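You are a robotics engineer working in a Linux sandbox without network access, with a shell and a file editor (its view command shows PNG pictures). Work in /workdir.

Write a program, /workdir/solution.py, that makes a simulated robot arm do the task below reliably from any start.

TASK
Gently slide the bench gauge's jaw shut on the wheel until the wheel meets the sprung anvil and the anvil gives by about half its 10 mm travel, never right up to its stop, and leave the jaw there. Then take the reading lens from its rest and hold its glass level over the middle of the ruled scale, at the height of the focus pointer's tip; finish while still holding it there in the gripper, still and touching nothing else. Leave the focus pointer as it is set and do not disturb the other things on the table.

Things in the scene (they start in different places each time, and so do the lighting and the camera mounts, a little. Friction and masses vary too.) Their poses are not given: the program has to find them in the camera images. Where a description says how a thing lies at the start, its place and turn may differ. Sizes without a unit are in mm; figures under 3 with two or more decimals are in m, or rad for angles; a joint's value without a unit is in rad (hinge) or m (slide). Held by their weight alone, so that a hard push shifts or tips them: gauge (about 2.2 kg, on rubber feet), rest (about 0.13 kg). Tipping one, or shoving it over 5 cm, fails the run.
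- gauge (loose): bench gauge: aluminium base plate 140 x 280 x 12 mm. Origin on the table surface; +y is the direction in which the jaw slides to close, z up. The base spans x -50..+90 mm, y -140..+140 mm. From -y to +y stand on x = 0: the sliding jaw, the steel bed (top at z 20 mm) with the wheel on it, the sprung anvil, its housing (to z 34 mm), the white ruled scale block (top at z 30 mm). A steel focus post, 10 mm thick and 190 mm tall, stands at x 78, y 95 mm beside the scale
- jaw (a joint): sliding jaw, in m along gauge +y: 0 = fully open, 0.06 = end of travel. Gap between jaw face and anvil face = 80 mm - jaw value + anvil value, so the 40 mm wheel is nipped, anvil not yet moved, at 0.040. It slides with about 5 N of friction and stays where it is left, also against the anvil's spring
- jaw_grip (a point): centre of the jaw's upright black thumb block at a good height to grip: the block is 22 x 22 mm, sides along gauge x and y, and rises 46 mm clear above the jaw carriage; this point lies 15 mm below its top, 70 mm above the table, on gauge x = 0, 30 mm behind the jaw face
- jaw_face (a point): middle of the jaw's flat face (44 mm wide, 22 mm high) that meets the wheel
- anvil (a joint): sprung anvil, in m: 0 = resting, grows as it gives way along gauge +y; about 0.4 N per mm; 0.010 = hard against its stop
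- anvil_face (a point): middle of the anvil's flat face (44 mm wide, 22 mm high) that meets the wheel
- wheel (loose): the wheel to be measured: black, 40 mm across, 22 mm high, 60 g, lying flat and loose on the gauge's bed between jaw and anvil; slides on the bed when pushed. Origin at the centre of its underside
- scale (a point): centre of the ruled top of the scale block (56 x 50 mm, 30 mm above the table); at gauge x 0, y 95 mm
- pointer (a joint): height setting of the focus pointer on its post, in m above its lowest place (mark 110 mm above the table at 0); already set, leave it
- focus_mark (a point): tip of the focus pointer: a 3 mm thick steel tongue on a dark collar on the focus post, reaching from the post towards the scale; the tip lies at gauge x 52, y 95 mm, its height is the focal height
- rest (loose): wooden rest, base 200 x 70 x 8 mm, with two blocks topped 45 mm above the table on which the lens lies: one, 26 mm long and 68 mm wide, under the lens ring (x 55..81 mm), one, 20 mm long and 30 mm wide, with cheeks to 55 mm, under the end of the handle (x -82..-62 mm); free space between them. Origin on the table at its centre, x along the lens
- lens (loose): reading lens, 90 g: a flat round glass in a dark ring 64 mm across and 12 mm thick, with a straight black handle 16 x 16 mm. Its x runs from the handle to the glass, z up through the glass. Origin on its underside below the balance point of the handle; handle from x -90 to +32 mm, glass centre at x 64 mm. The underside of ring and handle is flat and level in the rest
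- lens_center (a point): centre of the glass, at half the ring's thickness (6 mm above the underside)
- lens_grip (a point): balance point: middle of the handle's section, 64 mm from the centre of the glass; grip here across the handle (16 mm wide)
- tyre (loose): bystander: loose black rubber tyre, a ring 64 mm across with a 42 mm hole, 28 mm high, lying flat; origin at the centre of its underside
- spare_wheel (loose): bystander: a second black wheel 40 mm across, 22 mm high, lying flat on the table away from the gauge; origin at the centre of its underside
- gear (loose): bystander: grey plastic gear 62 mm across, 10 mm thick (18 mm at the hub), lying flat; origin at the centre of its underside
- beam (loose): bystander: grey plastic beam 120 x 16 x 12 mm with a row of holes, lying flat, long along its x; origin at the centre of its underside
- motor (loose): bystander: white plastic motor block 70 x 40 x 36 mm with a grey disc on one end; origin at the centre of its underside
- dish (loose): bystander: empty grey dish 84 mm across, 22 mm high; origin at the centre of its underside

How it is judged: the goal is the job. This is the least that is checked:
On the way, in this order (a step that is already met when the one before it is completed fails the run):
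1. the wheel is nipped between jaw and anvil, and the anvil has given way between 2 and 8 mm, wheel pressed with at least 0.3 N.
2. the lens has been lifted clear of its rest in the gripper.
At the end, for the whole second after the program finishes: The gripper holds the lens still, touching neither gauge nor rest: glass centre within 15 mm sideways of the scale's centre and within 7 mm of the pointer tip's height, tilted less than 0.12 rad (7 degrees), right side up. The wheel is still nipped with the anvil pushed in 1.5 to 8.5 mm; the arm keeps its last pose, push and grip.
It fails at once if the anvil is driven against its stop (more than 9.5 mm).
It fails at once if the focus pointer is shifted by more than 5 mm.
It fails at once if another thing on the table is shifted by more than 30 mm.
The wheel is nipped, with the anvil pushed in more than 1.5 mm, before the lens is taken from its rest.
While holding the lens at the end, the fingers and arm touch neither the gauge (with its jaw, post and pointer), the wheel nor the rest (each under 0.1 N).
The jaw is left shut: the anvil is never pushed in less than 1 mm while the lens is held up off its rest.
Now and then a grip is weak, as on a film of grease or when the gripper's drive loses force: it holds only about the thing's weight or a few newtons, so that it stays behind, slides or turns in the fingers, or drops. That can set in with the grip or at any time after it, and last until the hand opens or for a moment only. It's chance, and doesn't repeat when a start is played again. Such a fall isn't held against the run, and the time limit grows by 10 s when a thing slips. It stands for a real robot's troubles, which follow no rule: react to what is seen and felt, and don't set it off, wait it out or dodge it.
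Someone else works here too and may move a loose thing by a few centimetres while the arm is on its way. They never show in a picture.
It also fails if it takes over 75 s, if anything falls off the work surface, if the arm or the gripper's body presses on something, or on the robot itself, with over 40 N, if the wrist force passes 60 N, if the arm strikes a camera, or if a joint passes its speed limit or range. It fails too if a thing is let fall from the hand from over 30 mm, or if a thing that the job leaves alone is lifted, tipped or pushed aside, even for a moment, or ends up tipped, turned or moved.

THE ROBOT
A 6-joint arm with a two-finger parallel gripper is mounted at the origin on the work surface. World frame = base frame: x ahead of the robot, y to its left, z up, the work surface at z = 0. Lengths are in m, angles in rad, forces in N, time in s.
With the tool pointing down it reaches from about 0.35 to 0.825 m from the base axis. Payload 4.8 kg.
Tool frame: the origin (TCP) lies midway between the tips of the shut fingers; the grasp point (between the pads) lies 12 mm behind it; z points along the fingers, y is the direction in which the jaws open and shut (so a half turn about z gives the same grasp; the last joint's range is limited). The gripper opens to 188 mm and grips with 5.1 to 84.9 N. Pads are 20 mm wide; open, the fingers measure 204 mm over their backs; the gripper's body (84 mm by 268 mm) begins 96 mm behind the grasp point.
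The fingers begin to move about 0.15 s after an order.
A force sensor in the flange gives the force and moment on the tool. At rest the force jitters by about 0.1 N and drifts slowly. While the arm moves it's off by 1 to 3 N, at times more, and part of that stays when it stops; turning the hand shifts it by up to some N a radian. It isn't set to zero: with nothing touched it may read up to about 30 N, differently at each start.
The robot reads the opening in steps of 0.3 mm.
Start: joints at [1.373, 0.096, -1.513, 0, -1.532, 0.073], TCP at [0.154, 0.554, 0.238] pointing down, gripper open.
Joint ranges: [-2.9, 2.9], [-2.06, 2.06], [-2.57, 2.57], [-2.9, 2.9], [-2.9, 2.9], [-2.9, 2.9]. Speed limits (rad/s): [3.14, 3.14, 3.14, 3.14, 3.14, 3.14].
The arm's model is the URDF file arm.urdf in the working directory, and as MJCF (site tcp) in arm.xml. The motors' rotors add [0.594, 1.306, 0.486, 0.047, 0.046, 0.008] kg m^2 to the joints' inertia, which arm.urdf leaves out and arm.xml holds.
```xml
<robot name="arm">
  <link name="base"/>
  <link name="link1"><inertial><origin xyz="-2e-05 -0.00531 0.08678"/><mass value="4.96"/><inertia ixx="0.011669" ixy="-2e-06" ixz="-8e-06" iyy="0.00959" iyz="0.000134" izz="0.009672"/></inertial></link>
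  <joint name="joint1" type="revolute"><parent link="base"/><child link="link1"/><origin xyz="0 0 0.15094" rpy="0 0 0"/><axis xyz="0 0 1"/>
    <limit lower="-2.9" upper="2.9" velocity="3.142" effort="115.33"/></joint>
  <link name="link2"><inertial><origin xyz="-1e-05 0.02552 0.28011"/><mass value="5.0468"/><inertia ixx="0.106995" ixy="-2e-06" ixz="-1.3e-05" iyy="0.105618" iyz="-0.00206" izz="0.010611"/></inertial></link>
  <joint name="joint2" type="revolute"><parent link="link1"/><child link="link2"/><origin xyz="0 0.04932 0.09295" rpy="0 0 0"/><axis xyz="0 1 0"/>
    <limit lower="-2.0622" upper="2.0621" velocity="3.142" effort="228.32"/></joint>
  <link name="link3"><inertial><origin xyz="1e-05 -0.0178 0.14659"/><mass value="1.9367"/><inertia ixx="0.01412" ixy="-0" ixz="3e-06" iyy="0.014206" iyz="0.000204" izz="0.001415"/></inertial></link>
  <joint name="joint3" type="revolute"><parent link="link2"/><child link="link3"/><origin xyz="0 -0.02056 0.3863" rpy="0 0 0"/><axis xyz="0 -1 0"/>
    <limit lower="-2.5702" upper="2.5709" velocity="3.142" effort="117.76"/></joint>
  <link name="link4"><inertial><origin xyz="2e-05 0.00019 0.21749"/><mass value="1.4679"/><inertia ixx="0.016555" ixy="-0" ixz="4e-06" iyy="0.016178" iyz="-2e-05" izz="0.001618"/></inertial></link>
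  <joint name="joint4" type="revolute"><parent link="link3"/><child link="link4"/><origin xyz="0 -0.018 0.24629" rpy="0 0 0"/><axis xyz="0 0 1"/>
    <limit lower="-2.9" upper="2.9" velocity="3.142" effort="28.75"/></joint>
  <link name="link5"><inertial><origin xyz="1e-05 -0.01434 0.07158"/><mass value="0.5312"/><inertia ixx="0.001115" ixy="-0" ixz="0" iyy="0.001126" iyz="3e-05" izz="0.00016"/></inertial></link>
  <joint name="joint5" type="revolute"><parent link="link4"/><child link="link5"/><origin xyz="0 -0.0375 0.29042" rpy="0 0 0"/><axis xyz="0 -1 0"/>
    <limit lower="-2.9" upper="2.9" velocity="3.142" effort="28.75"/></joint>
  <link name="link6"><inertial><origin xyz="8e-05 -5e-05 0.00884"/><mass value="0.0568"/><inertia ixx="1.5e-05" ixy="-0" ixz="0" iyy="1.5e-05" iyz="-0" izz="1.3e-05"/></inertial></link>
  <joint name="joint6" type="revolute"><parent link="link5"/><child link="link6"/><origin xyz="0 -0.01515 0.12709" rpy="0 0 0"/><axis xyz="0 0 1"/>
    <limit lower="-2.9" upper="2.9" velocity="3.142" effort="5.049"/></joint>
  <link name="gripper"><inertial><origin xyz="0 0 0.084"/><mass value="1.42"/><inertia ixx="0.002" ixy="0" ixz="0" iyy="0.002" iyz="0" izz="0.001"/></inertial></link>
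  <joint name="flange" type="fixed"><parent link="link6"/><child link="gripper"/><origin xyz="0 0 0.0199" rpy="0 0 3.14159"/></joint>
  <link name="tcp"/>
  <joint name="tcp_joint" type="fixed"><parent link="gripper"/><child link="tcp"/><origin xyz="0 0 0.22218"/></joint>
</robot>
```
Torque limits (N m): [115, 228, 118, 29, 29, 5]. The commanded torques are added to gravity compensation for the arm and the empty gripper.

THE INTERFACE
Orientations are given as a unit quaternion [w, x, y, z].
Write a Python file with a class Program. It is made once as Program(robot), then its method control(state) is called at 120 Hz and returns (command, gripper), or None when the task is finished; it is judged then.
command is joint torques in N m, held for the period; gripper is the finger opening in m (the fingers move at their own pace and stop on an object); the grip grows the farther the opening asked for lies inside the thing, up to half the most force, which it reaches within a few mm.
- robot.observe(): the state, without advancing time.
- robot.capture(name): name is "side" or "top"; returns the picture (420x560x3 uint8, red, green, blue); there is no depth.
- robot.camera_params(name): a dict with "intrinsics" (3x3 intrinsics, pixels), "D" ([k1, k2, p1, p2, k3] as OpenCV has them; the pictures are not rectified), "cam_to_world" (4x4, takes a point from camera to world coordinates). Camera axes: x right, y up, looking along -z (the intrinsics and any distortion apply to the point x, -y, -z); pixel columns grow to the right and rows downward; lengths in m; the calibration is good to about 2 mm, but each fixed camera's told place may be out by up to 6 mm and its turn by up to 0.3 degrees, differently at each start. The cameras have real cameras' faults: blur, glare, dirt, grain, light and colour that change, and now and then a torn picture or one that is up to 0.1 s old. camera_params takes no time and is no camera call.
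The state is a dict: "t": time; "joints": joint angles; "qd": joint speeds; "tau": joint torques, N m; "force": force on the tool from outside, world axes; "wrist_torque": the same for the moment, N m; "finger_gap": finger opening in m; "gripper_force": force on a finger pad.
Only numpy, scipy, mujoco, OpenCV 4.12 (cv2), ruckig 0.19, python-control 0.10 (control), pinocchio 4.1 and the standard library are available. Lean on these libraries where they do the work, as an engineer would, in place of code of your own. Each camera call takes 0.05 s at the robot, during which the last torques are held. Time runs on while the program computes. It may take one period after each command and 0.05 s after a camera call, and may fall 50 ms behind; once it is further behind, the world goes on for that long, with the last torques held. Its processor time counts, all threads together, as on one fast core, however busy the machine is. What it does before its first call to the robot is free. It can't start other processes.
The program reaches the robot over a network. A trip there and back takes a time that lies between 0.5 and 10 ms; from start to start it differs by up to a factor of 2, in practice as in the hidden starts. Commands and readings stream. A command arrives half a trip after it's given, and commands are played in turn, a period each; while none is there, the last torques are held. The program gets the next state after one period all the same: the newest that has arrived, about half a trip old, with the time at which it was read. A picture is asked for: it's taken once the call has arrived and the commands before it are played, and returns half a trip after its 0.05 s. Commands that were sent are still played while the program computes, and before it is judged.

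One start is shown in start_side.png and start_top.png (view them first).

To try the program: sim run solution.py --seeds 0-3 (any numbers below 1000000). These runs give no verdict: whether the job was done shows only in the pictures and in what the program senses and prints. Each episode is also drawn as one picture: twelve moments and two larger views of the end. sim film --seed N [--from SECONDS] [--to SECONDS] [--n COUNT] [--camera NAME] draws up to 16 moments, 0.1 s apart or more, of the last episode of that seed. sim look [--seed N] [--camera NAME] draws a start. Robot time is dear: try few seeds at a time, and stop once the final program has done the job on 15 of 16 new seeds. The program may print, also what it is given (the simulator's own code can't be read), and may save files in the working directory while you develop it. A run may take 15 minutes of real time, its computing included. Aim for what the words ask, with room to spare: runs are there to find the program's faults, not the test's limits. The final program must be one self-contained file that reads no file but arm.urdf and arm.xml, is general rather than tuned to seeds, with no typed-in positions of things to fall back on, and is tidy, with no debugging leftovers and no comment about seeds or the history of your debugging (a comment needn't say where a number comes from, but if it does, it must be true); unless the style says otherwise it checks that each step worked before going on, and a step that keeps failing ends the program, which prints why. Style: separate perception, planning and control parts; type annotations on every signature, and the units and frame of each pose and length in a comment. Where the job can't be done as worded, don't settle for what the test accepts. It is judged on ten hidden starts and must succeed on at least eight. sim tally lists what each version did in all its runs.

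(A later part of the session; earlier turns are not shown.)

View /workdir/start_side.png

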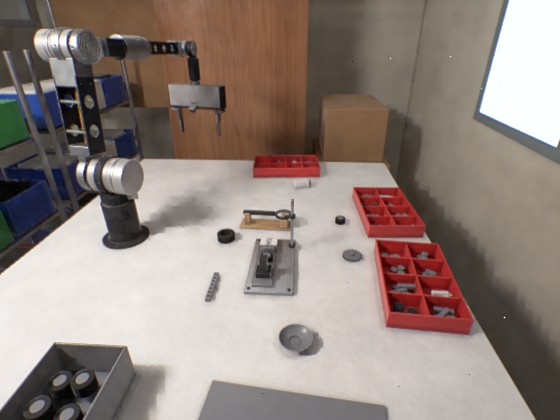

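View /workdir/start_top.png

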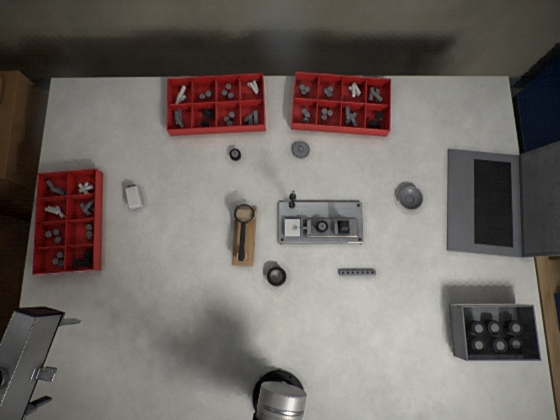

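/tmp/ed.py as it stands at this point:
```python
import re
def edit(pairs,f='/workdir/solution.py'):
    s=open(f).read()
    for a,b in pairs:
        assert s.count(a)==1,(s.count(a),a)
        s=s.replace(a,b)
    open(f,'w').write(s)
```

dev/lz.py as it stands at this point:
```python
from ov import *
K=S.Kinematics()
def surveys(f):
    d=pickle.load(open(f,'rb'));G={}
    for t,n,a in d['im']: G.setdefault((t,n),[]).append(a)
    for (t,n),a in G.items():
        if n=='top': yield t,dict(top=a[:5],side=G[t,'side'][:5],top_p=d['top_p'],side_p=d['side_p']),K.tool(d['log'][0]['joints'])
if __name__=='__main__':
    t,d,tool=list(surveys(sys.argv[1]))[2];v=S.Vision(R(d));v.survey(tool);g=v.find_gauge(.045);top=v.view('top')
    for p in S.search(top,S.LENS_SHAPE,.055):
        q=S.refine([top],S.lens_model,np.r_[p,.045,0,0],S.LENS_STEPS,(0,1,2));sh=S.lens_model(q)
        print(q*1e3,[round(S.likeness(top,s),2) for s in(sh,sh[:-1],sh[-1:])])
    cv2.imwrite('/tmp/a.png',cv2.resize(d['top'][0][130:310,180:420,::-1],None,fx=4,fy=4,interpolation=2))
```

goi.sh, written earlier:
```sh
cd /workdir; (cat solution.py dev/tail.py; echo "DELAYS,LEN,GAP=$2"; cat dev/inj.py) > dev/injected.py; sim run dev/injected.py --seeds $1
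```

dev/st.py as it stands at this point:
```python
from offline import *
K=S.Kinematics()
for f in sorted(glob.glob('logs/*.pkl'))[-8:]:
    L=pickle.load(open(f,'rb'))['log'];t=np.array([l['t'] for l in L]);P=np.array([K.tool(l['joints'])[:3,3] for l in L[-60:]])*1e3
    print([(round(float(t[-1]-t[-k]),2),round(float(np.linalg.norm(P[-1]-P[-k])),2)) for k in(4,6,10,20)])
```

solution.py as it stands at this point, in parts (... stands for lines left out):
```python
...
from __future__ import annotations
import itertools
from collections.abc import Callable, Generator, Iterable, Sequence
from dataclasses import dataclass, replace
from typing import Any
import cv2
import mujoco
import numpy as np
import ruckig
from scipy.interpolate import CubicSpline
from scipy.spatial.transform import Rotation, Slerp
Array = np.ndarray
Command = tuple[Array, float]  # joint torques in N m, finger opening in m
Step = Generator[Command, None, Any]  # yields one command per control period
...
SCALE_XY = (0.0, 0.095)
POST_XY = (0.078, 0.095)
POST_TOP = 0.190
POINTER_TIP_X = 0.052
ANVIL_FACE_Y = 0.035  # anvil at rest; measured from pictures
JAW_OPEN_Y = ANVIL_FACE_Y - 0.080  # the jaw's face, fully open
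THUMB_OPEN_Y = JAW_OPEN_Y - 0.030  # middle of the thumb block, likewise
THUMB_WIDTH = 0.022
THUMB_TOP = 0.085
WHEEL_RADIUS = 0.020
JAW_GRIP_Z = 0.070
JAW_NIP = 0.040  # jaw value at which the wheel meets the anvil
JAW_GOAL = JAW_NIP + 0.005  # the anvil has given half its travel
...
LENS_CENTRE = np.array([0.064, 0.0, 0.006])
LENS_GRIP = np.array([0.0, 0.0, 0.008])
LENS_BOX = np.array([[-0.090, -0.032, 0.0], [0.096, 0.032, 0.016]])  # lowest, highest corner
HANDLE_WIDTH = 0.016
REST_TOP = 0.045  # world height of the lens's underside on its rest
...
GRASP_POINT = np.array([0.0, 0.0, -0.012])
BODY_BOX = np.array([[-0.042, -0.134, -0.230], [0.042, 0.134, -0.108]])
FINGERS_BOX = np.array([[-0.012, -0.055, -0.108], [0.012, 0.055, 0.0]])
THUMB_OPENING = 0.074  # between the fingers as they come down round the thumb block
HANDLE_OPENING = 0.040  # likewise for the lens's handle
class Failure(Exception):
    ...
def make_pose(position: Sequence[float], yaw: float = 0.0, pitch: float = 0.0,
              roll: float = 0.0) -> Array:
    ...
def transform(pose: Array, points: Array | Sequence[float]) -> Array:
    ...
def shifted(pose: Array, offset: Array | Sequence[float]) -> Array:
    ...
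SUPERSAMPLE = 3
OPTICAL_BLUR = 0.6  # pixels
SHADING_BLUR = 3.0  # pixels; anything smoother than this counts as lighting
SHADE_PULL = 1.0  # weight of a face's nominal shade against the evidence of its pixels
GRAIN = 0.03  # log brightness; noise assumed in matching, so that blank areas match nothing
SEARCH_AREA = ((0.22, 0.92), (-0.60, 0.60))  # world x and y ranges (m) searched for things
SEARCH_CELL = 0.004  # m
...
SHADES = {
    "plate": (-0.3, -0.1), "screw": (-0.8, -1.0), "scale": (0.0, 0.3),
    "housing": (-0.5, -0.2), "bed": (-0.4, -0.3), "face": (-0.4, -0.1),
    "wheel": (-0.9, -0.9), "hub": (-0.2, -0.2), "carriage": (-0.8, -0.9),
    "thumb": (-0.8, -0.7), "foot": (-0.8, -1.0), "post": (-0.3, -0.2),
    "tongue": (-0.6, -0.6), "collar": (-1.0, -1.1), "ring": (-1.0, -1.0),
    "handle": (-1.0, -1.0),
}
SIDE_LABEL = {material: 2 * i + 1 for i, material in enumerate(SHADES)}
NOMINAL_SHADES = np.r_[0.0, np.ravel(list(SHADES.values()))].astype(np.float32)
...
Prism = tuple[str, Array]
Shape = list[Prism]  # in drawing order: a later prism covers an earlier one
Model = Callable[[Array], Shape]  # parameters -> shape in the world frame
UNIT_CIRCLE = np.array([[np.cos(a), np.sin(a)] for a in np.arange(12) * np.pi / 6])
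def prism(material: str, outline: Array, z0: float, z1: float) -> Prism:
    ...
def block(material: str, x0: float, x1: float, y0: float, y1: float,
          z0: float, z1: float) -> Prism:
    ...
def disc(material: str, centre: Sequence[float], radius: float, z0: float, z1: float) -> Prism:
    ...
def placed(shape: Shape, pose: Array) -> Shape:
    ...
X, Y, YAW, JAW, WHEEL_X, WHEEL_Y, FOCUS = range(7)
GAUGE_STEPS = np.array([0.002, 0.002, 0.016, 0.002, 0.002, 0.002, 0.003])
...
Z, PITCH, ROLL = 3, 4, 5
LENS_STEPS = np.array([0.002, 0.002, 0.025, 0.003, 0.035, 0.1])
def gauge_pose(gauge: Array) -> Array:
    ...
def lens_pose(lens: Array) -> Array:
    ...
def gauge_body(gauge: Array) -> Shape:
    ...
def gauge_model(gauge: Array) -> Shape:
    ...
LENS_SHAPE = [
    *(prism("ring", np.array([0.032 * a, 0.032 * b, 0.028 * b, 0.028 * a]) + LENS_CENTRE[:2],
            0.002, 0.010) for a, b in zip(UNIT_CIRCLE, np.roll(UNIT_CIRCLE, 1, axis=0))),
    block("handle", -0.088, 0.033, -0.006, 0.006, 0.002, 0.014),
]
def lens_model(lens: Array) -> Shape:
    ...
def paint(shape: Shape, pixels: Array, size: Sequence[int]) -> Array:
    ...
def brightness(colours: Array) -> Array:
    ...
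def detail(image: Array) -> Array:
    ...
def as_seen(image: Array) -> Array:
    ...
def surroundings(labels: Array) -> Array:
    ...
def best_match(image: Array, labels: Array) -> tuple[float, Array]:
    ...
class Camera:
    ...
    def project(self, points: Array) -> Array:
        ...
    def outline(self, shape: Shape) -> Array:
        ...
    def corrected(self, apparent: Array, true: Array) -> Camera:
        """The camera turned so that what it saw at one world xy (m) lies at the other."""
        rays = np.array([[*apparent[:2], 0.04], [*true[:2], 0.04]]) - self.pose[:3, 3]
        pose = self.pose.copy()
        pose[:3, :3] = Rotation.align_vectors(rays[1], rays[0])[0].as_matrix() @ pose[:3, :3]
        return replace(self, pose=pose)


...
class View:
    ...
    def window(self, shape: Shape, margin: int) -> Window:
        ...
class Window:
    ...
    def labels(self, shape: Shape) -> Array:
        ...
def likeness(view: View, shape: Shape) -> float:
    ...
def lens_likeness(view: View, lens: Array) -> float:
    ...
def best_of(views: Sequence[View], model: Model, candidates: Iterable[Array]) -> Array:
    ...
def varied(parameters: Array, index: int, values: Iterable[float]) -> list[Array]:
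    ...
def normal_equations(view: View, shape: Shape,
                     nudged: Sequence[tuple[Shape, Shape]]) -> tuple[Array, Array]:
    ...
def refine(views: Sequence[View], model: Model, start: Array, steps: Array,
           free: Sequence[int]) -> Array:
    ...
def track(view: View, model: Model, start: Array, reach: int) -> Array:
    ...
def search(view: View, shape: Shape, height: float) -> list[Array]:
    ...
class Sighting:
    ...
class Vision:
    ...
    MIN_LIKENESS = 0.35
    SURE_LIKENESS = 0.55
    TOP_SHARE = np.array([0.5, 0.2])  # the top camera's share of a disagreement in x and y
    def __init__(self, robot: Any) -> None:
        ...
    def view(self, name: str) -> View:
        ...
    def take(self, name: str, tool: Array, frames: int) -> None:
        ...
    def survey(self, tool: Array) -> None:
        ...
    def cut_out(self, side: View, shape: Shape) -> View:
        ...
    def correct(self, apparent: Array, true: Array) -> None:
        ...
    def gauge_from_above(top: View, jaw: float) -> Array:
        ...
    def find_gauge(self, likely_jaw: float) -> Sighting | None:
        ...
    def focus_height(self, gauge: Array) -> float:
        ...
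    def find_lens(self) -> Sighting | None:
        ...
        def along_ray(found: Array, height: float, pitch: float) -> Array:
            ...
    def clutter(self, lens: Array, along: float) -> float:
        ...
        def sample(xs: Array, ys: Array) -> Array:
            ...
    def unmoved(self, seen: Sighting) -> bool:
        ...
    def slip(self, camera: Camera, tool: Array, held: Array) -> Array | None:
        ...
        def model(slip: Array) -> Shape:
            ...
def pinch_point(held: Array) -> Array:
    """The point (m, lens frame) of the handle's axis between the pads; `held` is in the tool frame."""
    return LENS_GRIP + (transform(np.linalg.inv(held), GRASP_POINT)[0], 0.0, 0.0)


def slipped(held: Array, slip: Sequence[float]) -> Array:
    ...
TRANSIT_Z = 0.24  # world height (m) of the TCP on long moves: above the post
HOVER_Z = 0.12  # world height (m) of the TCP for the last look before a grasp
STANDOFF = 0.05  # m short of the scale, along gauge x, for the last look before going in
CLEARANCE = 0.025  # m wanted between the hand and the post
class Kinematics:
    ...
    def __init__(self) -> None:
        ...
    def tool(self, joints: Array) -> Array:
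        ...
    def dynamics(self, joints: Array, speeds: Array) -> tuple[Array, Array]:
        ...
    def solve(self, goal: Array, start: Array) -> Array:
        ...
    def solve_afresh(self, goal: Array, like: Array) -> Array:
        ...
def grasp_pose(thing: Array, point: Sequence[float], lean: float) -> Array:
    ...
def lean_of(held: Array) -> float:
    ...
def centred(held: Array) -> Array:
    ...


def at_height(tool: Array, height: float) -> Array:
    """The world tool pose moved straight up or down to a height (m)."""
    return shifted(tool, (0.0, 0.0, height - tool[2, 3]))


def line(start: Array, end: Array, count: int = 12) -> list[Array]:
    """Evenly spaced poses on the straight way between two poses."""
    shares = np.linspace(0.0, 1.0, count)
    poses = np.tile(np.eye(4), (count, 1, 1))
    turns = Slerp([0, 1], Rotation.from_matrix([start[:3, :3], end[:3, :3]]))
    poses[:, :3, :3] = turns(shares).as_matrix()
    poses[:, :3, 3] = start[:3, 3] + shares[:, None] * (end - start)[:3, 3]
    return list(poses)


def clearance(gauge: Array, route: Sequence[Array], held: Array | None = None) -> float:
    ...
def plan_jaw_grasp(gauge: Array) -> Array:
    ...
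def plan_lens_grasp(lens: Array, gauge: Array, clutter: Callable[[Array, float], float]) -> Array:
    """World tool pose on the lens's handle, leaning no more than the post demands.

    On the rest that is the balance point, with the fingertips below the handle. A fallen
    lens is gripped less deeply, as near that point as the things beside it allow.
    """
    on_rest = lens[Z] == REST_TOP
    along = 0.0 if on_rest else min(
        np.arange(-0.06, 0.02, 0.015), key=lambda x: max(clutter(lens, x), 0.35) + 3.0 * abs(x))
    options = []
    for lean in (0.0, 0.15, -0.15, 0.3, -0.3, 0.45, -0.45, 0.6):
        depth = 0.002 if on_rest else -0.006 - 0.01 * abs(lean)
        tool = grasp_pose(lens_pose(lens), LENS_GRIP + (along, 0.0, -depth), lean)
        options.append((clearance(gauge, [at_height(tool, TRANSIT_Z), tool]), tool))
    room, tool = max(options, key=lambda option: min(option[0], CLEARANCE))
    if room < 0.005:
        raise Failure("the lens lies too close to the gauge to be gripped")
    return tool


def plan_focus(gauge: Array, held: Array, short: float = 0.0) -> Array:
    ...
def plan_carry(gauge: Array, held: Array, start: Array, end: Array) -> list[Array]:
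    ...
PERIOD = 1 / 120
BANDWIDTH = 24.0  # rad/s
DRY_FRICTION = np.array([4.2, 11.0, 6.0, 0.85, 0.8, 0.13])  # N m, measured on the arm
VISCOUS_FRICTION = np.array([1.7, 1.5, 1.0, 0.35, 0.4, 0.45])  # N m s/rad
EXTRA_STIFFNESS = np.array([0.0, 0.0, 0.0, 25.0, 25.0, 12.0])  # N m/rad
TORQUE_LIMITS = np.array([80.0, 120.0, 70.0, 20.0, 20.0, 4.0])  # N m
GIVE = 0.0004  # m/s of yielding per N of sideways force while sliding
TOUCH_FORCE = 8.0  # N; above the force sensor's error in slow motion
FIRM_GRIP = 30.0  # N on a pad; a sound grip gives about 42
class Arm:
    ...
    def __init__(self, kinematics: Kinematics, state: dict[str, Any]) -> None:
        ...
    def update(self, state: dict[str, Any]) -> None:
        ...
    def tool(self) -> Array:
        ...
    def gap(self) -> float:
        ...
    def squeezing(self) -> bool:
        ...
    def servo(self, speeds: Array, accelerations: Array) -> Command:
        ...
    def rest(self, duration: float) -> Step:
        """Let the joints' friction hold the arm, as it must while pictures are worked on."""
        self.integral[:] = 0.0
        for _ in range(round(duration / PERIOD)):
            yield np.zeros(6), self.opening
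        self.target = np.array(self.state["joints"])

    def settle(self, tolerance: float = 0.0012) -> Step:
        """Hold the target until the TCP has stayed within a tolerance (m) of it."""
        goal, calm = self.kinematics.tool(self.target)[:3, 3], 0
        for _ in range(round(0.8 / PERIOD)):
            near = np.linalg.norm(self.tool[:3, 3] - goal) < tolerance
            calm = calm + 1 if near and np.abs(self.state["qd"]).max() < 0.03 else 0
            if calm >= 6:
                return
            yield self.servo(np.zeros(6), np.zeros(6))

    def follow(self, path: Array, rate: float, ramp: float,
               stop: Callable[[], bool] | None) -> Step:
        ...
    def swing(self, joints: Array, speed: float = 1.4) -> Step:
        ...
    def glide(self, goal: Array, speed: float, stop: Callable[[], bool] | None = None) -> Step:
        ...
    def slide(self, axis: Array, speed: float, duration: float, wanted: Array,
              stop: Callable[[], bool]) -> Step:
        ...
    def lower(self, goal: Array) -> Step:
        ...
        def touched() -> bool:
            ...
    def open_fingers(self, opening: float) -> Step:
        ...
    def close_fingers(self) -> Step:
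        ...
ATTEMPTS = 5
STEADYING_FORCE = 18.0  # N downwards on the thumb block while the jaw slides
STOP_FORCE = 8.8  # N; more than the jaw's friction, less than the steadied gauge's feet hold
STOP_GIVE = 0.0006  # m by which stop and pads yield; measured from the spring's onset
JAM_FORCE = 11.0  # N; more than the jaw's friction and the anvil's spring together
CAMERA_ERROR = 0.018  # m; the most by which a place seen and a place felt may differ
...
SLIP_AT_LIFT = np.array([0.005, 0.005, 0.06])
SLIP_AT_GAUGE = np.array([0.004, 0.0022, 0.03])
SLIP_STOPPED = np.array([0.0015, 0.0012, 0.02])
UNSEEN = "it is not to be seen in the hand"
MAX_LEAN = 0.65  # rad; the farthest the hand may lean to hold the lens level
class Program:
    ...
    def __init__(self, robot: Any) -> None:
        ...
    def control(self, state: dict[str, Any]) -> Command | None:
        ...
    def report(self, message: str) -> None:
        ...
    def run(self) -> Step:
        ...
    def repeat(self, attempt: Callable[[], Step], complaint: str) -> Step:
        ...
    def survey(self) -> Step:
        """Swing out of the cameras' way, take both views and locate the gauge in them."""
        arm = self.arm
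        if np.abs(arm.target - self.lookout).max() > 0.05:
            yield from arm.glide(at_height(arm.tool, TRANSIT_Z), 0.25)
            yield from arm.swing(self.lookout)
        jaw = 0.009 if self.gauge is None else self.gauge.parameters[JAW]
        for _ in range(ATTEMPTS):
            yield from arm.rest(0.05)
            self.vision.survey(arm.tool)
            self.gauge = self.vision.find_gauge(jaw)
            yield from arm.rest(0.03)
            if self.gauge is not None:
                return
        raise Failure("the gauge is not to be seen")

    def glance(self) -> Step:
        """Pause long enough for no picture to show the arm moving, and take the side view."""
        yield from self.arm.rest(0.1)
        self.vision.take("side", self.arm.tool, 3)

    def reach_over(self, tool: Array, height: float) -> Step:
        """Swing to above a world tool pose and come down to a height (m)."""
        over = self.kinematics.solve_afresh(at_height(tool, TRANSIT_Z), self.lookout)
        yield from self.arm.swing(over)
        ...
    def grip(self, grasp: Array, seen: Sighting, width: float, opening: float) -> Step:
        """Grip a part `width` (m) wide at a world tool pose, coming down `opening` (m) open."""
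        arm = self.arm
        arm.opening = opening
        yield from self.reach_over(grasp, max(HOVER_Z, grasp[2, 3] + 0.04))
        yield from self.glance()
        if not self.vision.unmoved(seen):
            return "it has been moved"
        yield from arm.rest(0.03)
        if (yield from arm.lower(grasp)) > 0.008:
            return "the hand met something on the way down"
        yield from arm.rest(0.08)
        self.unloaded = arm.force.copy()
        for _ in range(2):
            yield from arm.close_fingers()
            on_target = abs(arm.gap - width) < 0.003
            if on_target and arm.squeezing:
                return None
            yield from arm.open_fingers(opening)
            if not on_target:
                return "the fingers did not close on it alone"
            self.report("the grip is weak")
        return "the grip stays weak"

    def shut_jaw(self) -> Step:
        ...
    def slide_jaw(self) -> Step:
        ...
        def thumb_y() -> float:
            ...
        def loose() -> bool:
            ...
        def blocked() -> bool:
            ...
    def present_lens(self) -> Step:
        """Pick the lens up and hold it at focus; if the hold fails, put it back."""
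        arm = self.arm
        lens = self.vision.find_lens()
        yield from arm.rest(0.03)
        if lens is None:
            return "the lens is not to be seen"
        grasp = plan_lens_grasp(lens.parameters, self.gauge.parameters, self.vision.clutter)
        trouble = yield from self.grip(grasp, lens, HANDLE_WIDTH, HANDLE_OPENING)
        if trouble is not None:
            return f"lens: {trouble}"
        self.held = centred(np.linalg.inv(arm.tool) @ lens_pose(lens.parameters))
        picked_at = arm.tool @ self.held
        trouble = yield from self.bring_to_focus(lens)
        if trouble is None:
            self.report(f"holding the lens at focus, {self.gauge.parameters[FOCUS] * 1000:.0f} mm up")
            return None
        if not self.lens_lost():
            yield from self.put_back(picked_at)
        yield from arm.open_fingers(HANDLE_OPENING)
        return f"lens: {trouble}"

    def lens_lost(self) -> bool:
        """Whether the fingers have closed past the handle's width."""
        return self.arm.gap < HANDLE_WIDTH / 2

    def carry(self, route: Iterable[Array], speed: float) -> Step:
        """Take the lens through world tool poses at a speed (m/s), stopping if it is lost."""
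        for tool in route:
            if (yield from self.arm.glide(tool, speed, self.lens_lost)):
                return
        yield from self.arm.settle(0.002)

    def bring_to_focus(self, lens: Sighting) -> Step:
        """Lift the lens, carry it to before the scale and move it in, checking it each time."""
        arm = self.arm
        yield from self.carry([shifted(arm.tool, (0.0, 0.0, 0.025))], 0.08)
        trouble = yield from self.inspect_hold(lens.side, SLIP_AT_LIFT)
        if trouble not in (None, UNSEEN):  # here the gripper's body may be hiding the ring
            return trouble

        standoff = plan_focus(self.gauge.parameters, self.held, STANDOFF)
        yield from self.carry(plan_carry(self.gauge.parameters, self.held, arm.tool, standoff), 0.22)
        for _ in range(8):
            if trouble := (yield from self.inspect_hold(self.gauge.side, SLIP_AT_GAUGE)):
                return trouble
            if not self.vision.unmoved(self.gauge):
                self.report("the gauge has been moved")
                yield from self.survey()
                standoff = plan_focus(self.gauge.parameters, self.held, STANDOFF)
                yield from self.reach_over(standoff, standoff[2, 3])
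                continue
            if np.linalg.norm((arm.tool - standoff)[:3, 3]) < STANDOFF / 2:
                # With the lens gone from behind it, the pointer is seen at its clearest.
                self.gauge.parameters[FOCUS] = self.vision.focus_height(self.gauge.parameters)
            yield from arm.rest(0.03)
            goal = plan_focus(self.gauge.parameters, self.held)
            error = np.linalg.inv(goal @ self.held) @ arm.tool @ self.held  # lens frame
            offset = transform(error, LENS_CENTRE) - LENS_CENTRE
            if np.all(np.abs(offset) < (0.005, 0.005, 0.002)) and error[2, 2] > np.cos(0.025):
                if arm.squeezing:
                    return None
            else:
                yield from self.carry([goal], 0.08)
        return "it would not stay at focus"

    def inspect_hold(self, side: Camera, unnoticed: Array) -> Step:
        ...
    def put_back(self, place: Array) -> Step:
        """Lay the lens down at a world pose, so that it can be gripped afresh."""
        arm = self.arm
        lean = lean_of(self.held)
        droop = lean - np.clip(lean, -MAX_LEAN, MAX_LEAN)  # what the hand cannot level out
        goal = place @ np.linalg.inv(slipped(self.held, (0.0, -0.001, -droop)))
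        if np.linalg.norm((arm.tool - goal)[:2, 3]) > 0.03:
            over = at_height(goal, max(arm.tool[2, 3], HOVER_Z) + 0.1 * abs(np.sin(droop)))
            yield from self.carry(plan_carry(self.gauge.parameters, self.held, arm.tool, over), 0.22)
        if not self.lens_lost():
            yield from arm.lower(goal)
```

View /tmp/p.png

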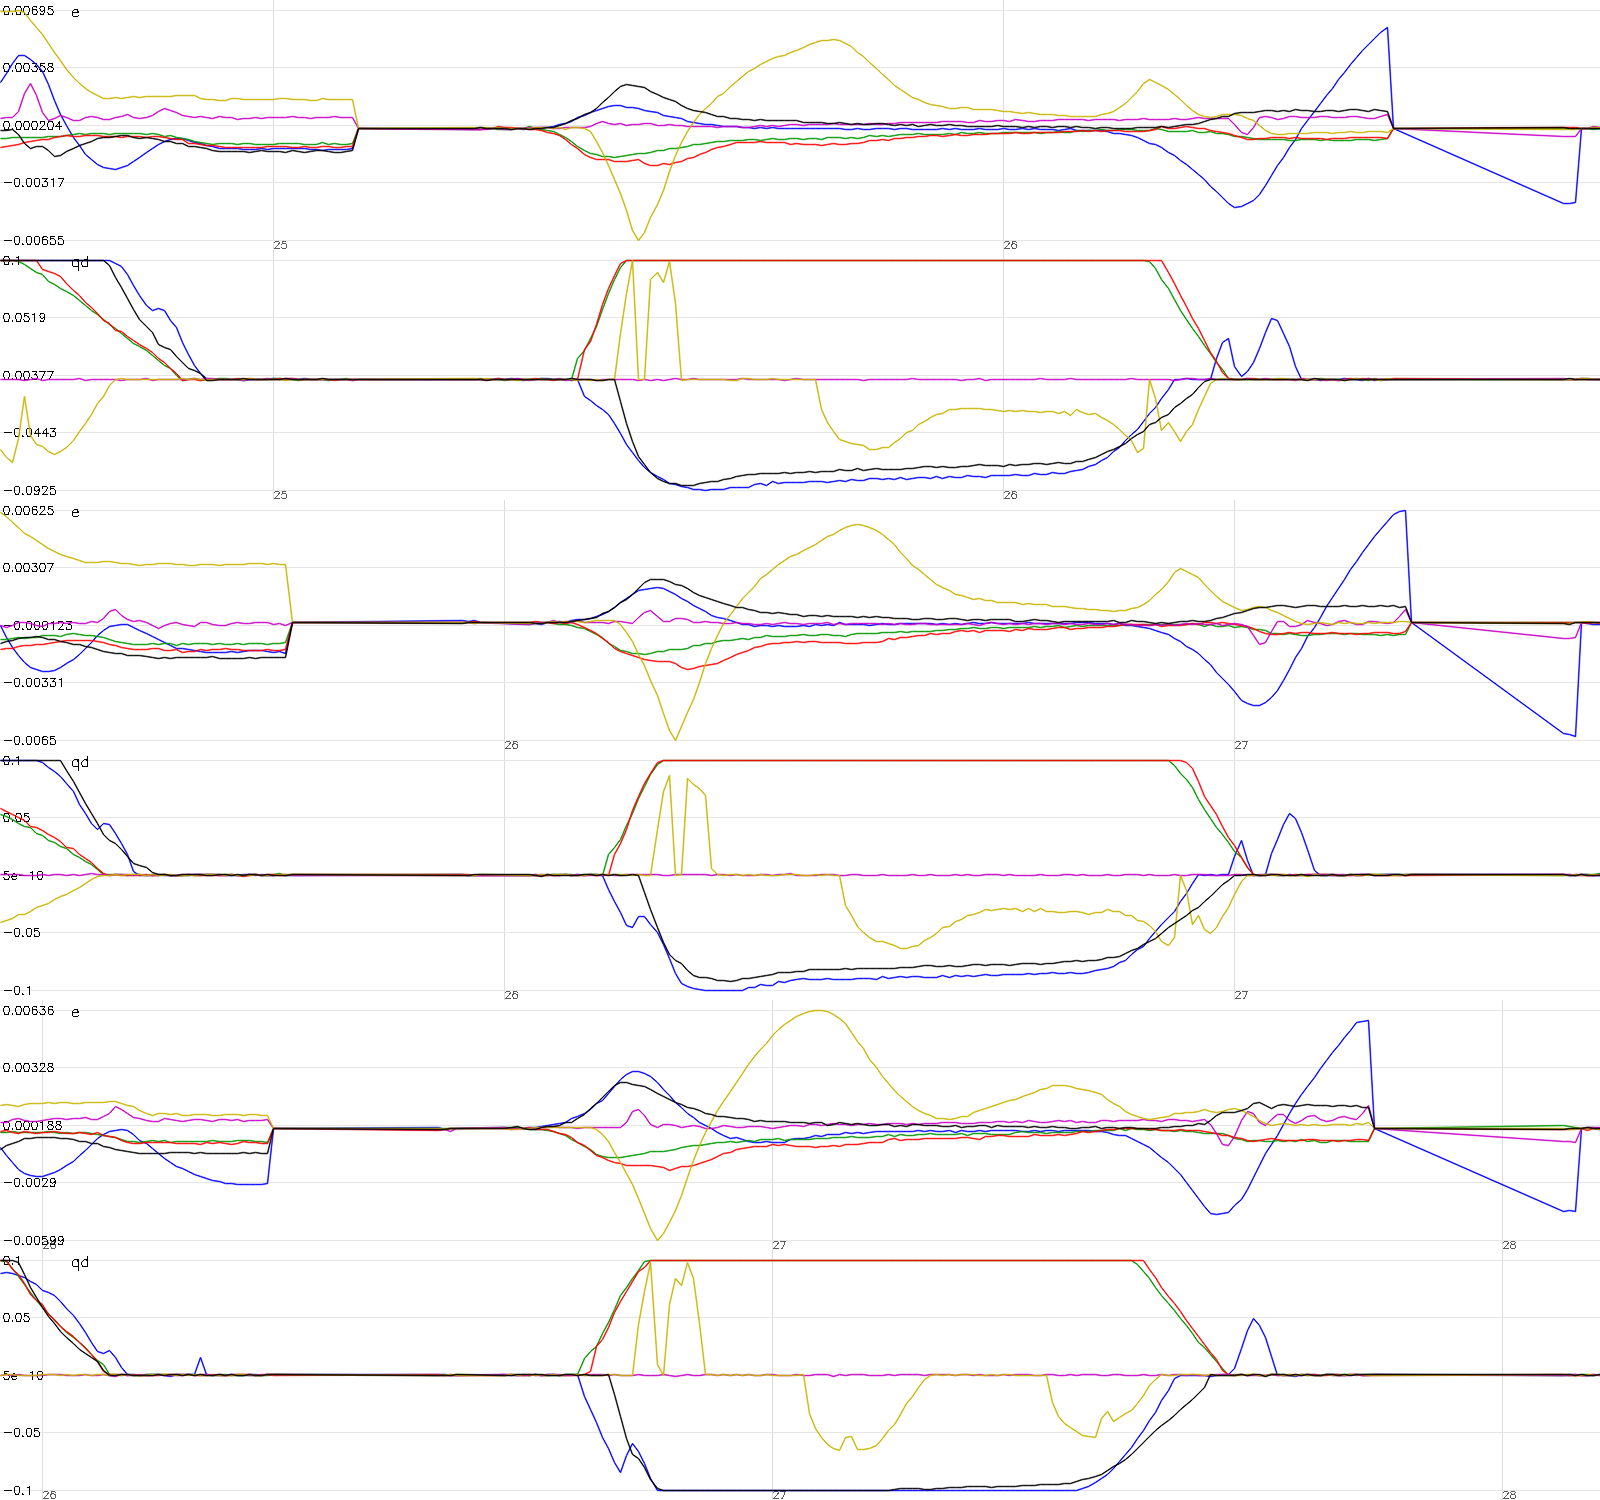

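```bash
cd /workdir; cat > /tmp/e9.py <<'E'
from ed import edit
edit([
('''    def settle(self''','''    def come_to_rest(self) -> Step:
        """Wait until the TCP is still; the links coast on for a while in their backlash."""
        for _ in range(12):
            before = self.tool[:3, 3]
            yield from self.rest(0.12)
            if np.linalg.norm(self.tool[:3, 3] - before) < 0.0004:
                return

    def settle(self'''),
('''        """Pause long enough for no picture to show the arm moving, and take the side view."""
        yield from self.arm.rest(0.1)
''','''        """Take the side view, once even a delayed picture will show the arm at rest."""
        yield from self.arm.come_to_rest()
'''),
('''"""The point (m, lens frame) of the handle's axis between the pads; `held` is in the tool frame."""''',
'''"""The handle's axis between the pads (m, lens frame), for a lens pose in the tool frame."""'''),
('''            self.report(f"holding the lens at focus, {self.gauge.parameters[FOCUS] * 1000:.0f} mm up")
''','''            focus = self.gauge.parameters[FOCUS]
            self.report(f"holding the lens at focus, {focus * 1000:.0f} mm above the table")
'''),
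('''    def carry(self, route: Iterable[Array], speed: float) -> Step:
        """Take the lens through world tool poses at a speed (m/s), stopping if it is lost."""
''','''    def carry(self, route: Iterable[Array], speed: float = 0.22) -> Step:
        """Take the lens through world tool poses at a speed (m/s), stopping if it is lost."""
'''),
("arm.tool, standoff), 0.22)","arm.tool, standoff))"),("arm.tool, over), 0.22)","arm.tool, over))"),
("    on_rest = lens[Z] == REST_TOP\n","    on_rest = np.isclose(lens[Z], REST_TOP)\n"),
("count: int = 12","count: int"),
('''        """The camera turned so that what it saw at one world xy (m) lies at the other."""
''','''        """The camera turned so that what it saw at one world xy (m) lies at the other.

        Both are taken 0.04 m above the table, about the height of the things.
        """
'''),
('''            yield from arm.rest(0.03)
            goal = plan_focus(self.gauge.parameters, self.held)
            error = np.linalg.inv(goal @ self.held) @ arm.tool @ self.held  # lens frame
            offset = transform(error, LENS_CENTRE) - LENS_CENTRE
            if np.all(np.abs(offset) < (0.005, 0.005, 0.002)) and error[2, 2] > np.cos(0.025):
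                if arm.squeezing:
                    return None
            else:
                yield from self.carry([goal], 0.08)
        return "it would not stay at focus"
''','''            yield from arm.rest(0.03)
            goal = plan_focus(self.gauge.parameters, self.held)
            if not self.lens_is_at(goal):
                yield from self.carry([goal], 0.08)
            elif arm.squeezing:
                return None
        return "it would not stay at focus"

    def lens_is_at(self, goal: Array) -> bool:
        """Whether the glass is level and where a world tool pose would put it."""
        error = np.linalg.inv(goal @ self.held) @ self.arm.tool @ self.held  # lens frame
        offset = transform(error, LENS_CENTRE) - LENS_CENTRE  # m
        return bool(np.all(np.abs(offset) < (0.005, 0.005, 0.002)) and error[2, 2] > np.cos(0.025))
'''),
])
E
PYTHONPATH=/tmp python /tmp/e9.py; awk 'length>100{print FNR}' solution.py
cat > dev/mv.py <<'E'
from lz import *
from multiprocessing import Pool
def run(f):
    d=pickle.load(open(f,'rb'));G={};out=[]
    for t,n,a in d['im']:
        if n=='side': G.setdefault(t,[]).append(a)
    gl=[(t,a[:3]) for t,a in G.items() if len(a)==3];SV=list(surveys(f))
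    for k,(t,a) in enumerate([gl[0],gl[1],gl[-2]]):
        _,dd,tool=SV[min(k,1)];v=S.Vision(R(dd));v.survey(tool);s=v.find_gauge(.045 if k else .009)
        if k==1: s=v.find_lens()
        v.robot=R(dict(side=a*2));v.robot.k=-1;v.take('side',K.tool(min(d['log'],key=lambda l:abs(l['t']-t))['joints']),3)
        o=[int(v.unmoved(s))]
        for r in(.012,.02,.03,.05):
            m=0
            for b in np.arange(8)*np.pi/4:
                p=s.parameters.copy();p[:2]+=r*np.array([np.cos(b),np.sin(b)]);m+=v.unmoved(S.replace(s,parameters=p))
            o.append(m)
        out.append(o)
    return out
for r in Pool(4).map(run,sorted(glob.glob('logs/*.pkl'))[-8:]): print(r)
E
python dev/mv.py
cat > dev/inj2.py <<'E'

_Q=Program
class Program(_Q):
    """Test only: fakes one reading, to walk through a recovery branch."""
    _done=False
    def control(s,st):
        near=s.gauge is not None and abs(st['finger_gap']-.016)<.001 and np.linalg.norm(s.arm.tool[:2,3]-transform(gauge_pose(s.gauge.parameters),(-.114,.095,0))[:2])<.02
        if MODE=='moved' and near and not s._done: s._done=True;s.gauge.parameters[:2]+=(-.01,.025)
        if MODE=='weak':
            if near and not s._done: s._done=s._w=True
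            if st['finger_gap']>.03: s._w=False
            if getattr(s,'_w',0): st=dict(st,gripper_force=6.)
        if MODE=='jaw' and not s._done and s.gauge is not None and s.gauge.parameters[JAW]>.04 and st['finger_gap']>.05:
            s._done=True;f=s.vision.find_gauge
            def g(j): r=f(j);r.parameters[JAW]-=.004;s.vision.find_gauge=f;return r
            s.vision.find_gauge=g
        return super().control(st)
E
for m in moved:110 weak:111 jaw:112; do (cat solution.py dev/tail.py; echo "MODE='${m%:*}'"; cat dev/inj2.py) > dev/injected.py; sim run dev/injected.py --seeds ${m#*:}; done
```

```text
[[1, 0, 0, 0, 0], [1, 0, 0, 0, 0], [1, 0, 0, 0, 0]]
[[1, 0, 0, 0, 0], [1, 0, 0, 0, 0], [1, 0, 0, 0, 0]]
[[1, 0, 0, 0, 0], [1, 0, 0, 0, 0], [1, 0, 0, 0, 0]]
[[1, 0, 0, 0, 0], [1, 0, 0, 0, 0], [1, 0, 0, 0, 0]]
[[1, 0, 0, 0, 0], [1, 0, 0, 0, 0], [1, 0, 0, 0, 0]]
[[1, 0, 0, 0, 0], [1, 0, 0, 0, 0], [1, 0, 0, 0, 0]]
[[1, 0, 0, 0, 0], [1, 0, 0, 0, 0], [1, 0, 0, 0, 0]]
[[1, 0, 0, 0, 0], [1, 0, 0, 0, 0], [1, 0, 0, 0, 0]]
seed 110: ran (35.43 s, 1.68 s of it while the program computed)
  peaks (forces smoothed over 0.04 s; joint_speed as a share of its limit): {'wrist_N': 20.04, 'joint_speed': 0.46}
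  printed:
     15.9 s  jaw shut; by the pictures the anvil has given 4.0 mm
     26.1 s  the gauge has been moved
     34.1 s  holding the lens at focus, 137 mm above the table
    /workdir/logs/1799217586349989159.pkl
seed 110 drawn, picture: /workdir/pics/film_53_110.png
1 run
seed 111: ran (47.98 s, 2.1 s of it while the program computed)
  peaks (forces smoothed over 0.04 s; joint_speed as a share of its limit): {'wrist_N': 20.48, 'joint_speed': 0.46}
  printed:
     15.3 s  jaw shut; by the pictures the anvil has given 6.1 mm
     30.4 s  lens: the grip has gone weak
     46.6 s  holding the lens at focus, 129 mm above the table
    /workdir/logs/1799217654938369265.pkl
seed 111 drawn, picture: /workdir/pics/film_54_111.png
1 run
seed 112: ran (50.06 s, 2.43 s of it while the program computed)
  peaks (forces smoothed over 0.04 s; joint_speed as a share of its limit): {'wrist_N': 24.46, 'joint_speed': 0.45}
  printed:
     16.0 s  the pictures show the jaw at 41.5 mm
     35.0 s  jaw shut; by the pictures the anvil has given 5.6 mm
     46.6 s  the lens lies 2.4 mm higher and -0.01 rad more nose-down in the hand than expected
     48.6 s  holding the lens at focus, 116 mm above the table
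    /workdir/logs/1799217730139653847.pkl
seed 112 drawn, picture: /workdir/pics/film_55_112.png
1 run
```

```bash
cd /workdir; bash dev/goi.sh 3 "[3.8],.3,.019"; bash dev/goi.sh 7 "[5.1],.3,.019"; ls -t pics | head -2
```

```text
seed 3: ran (44.95 s, 3.52 s of it while the program computed)
  peaks (forces smoothed over 0.04 s; joint_speed as a share of its limit): {'wrist_N': 22.43, 'joint_speed': 0.48}
  printed:
     16.2 s  jaw shut; by the pictures the anvil has given 4.5 mm
    inject 3.8
     26.5 s  lens: it slipped out of the fingers
     41.6 s  the lens lies -0.7 mm higher and 0.14 rad more nose-down in the hand than expected
     43.5 s  holding the lens at focus, 130 mm above the table
    /workdir/logs/1799217791963325530.pkl
seed 3 drawn, picture: /workdir/pics/film_56_3.png
1 run
seed 7: ran (38.4 s, 4.79 s of it while the program computed)
  peaks (forces smoothed over 0.04 s; joint_speed as a share of its limit): {'wrist_N': 21.04, 'joint_speed': 0.46}
  printed:
     16.4 s  jaw shut; by the pictures the anvil has given 4.2 mm
    inject 5.1
     22.3 s  the grip is weak
     27.9 s  lens: it slipped out of the fingers
     31.9 s  the lens is not to be seen
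     33.1 s  the lens is not to be seen
     34.5 s  the lens is not to be seen
     35.9 s  the lens is not to be seen
     37.0 s  giving up: the lens could not be held at focus
    /workdir/logs/1799217852415851759.pkl
seed 7 drawn, picture: /workdir/pics/film_57_7.png
1 run
film_57_7.png
film_56_3.png
```

View /workdir/pics/film_57_7.png

```bash
cd /workdir; python dev/lz.py /workdir/logs/1799217852415851759.pkl
```

View /tmp/a.png

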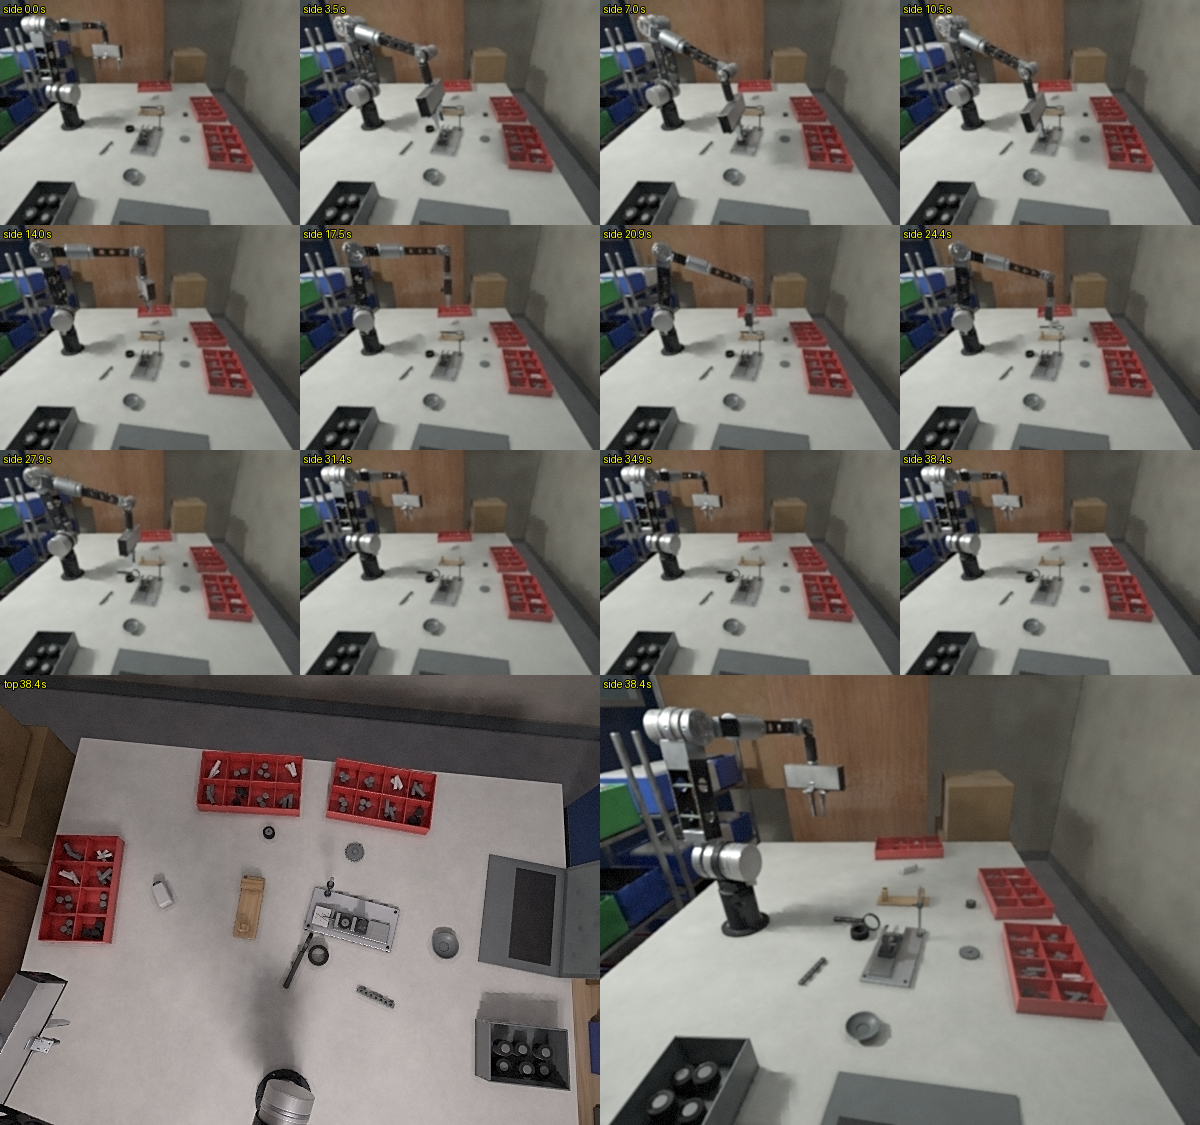

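```text
[ 344.9   15.8 2803.7   45.     0.     0. ] [0.64, 0.15, 0.81]
[  587.8  -252.5 -1729.5    45.      0.      0. ] [0.41, 0.11, 0.52]
[ 321.3 -210.  1225.    45.     0.     0. ] [0.42, -0.13, 0.57]
[ 411.9   -8.1 -344.3   45.     0.     0. ] [0.51, 0.09, 0.73]
```

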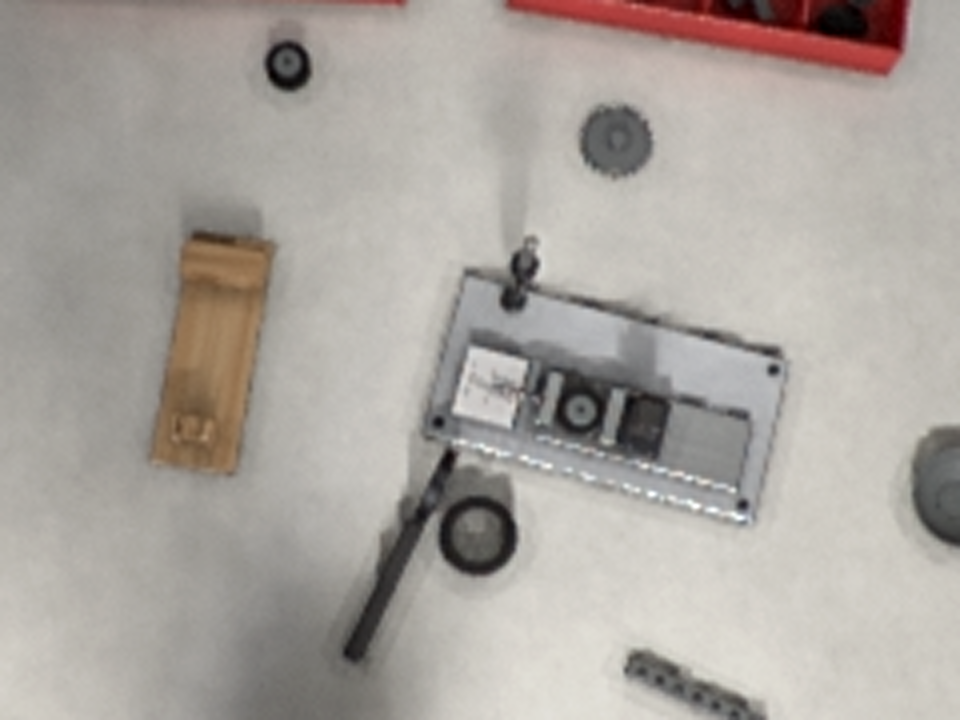

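```bash
cd /workdir; sim run solution.py --seeds 2000-2007 | grep -v printed; sim run solution.py --seeds 2008-2015 | grep -v printed
```

```text
seed 2000: ran (28.14 s, 1.38 s of it while the program computed)
  peaks (forces smoothed over 0.04 s; joint_speed as a share of its limit): {'wrist_N': 22.38, 'joint_speed': 0.45}
     15.8 s  jaw shut; by the pictures the anvil has given 4.3 mm
     26.8 s  holding the lens at focus, 116 mm above the table
seed 2001: ran (31.53 s, 1.5 s of it while the program computed)
  peaks (forces smoothed over 0.04 s; joint_speed as a share of its limit): {'wrist_N': 22.39, 'joint_speed': 0.45}
     16.9 s  jaw shut; by the pictures the anvil has given 5.6 mm
     28.2 s  the lens lies -2.3 mm higher and 0.03 rad more nose-down in the hand than expected
     30.2 s  holding the lens at focus, 160 mm above the table
seed 2002: ran (29.42 s, 1.38 s of it while the program computed)
  peaks (forces smoothed over 0.04 s; joint_speed as a share of its limit): {'wrist_N': 21.9, 'joint_speed': 0.47}
     16.4 s  jaw shut; by the pictures the anvil has given 4.3 mm
     28.1 s  holding the lens at focus, 159 mm above the table
seed 2003: ran (40.51 s, 3.43 s of it while the program computed)
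  peaks (forces smoothed over 0.04 s; joint_speed as a share of its limit): {'wrist_N': 7.17, 'joint_speed': 0.45}
      4.6 s  thumb block: it has been moved
     12.2 s  thumb block: it has been moved
     19.7 s  thumb block: it has been moved
     27.2 s  thumb block: it has been moved
     34.9 s  thumb block: it has been moved
     39.2 s  giving up: the jaw could not be shut on the wheel
seed 2004: ran (30.32 s, 1.64 s of it while the program computed)
  peaks (forces smoothed over 0.04 s; joint_speed as a share of its limit): {'wrist_N': 23.13, 'joint_speed': 0.45}
     16.9 s  jaw shut; by the pictures the anvil has given 5.5 mm
     29.0 s  holding the lens at focus, 140 mm above the table
seed 2005: stopped at 75.00 s: out of time (75.0 s, 2.63 s of it while the program computed)
  peaks (forces smoothed over 0.04 s; joint_speed as a share of its limit): {'wrist_N': 21.17, 'joint_speed': 0.45}
     15.4 s  jaw shut; by the pictures the anvil has given 5.3 mm
     31.7 s  lens: it is not to be seen in the hand
     52.1 s  lens: it is not to be seen in the hand
     72.7 s  lens: it is not to be seen in the hand
seed 2006: ran (32.1 s, 1.54 s of it while the program computed)
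  peaks (forces smoothed over 0.04 s; joint_speed as a share of its limit): {'wrist_N': 19.98, 'joint_speed': 0.46}
     16.1 s  jaw shut; by the pictures the anvil has given 5.2 mm
     29.1 s  the lens lies 2.3 mm higher and -0.01 rad more nose-down in the hand than expected
     30.8 s  holding the lens at focus, 136 mm above the table
seed 2007: ran (50.1 s, 3.15 s of it while the program computed)
  peaks (forces smoothed over 0.04 s; joint_speed as a share of its limit): {'wrist_N': 22.26, 'joint_speed': 0.46}
     17.4 s  jaw shut; by the pictures the anvil has given 5.0 mm
     27.5 s  the lens lies 3.1 mm higher and -0.00 rad more nose-down in the hand than expected
     32.9 s  lens: the grip has gone weak
     46.7 s  the lens lies 2.9 mm higher and -0.02 rad more nose-down in the hand than expected
     48.8 s  holding the lens at focus, 145 mm above the table
seed 2000 drawn, picture: /workdir/pics/film_65_2000.png
seed 2001 drawn, picture: /workdir/pics/film_65_2001.png
seed 2002 drawn, picture: /workdir/pics/film_65_2002.png
seed 2003 drawn, picture: /workdir/pics/film_65_2003.png
seed 2004 drawn, picture: /workdir/pics/film_65_2004.png
seed 2005 drawn, picture: /workdir/pics/film_65_2005.png
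seed 2006 drawn, picture: /workdir/pics/film_65_2006.png
seed 2007 drawn, picture: /workdir/pics/film_65_2007.png
8 run
seed 2008: ran (31.01 s, 1.36 s of it while the program computed)
  peaks (forces smoothed over 0.04 s; joint_speed as a share of its limit): {'wrist_N': 19.94, 'joint_speed': 0.46}
     16.5 s  jaw shut; by the pictures the anvil has given 4.4 mm
     22.5 s  the grip is weak
     27.6 s  the lens lies 2.6 mm higher and 0.01 rad more nose-down in the hand than expected
     29.7 s  holding the lens at focus, 157 mm above the table
seed 2009: ran (30.14 s, 1.42 s of it while the program computed)
  peaks (forces smoothed over 0.04 s; joint_speed as a share of its limit): {'wrist_N': 20.33, 'joint_speed': 0.47}
     15.3 s  jaw shut; by the pictures the anvil has given 5.0 mm
     26.7 s  the lens lies 2.2 mm higher and 0.00 rad more nose-down in the hand than expected
     28.8 s  holding the lens at focus, 136 mm above the table
seed 2010: ran (31.12 s, 2.67 s of it while the program computed)
  peaks (forces smoothed over 0.04 s; joint_speed as a share of its limit): {'wrist_N': 20.47, 'joint_speed': 0.46}
     16.8 s  jaw shut; by the pictures the anvil has given 5.3 mm
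     27.8 s  the lens lies 2.2 mm higher and 0.01 rad more nose-down in the hand than expected
     29.8 s  holding the lens at focus, 132 mm above the table
seed 2011: ran (28.12 s, 1.17 s of it while the program computed)
  peaks (forces smoothed over 0.04 s; joint_speed as a share of its limit): {'wrist_N': 20.12, 'joint_speed': 0.47}
     15.9 s  jaw shut; by the pictures the anvil has given 4.5 mm
     26.8 s  holding the lens at focus, 122 mm above the table
seed 2012: ran (30.09 s, 1.56 s of it while the program computed)
  peaks (forces smoothed over 0.04 s; joint_speed as a share of its limit): {'wrist_N': 20.67, 'joint_speed': 0.46}
     16.3 s  jaw shut; by the pictures the anvil has given 5.1 mm
     28.8 s  holding the lens at focus, 124 mm above the table
seed 2013: ran (29.78 s, 1.17 s of it while the program computed)
  peaks (forces smoothed over 0.04 s; joint_speed as a share of its limit): {'wrist_N': 22.12, 'joint_speed': 0.45}
     16.6 s  jaw shut; by the pictures the anvil has given 5.0 mm
     28.5 s  holding the lens at focus, 121 mm above the table
seed 2014: ran (30.21 s, 1.07 s of it while the program computed)
  peaks (forces smoothed over 0.04 s; joint_speed as a share of its limit): {'wrist_N': 20.91, 'joint_speed': 0.47}
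     15.8 s  jaw shut; by the pictures the anvil has given 6.2 mm
     26.6 s  the lens lies 3.0 mm higher and 0.01 rad more nose-down in the hand than expected
     28.9 s  holding the lens at focus, 121 mm above the table
seed 2015: ran (30.68 s, 1.26 s of it while the program computed)
  peaks (forces smoothed over 0.04 s; joint_speed as a share of its limit): {'wrist_N': 19.95, 'joint_speed': 0.45}
     17.3 s  jaw shut; by the pictures the anvil has given 4.8 mm
     29.4 s  holding the lens at focus, 150 mm above the table
seed 2008 drawn, picture: /workdir/pics/film_73_2008.png
seed 2009 drawn, picture: /workdir/pics/film_73_2009.png
seed 2010 drawn, picture: /workdir/pics/film_73_2010.png
seed 2011 drawn, picture: /workdir/pics/film_73_2011.png
seed 2012 drawn, picture: /workdir/pics/film_73_2012.png
seed 2013 drawn, picture: /workdir/pics/film_73_2013.png
seed 2014 drawn, picture: /workdir/pics/film_73_2014.png
seed 2015 drawn, picture: /workdir/pics/film_73_2015.png
8 run
```

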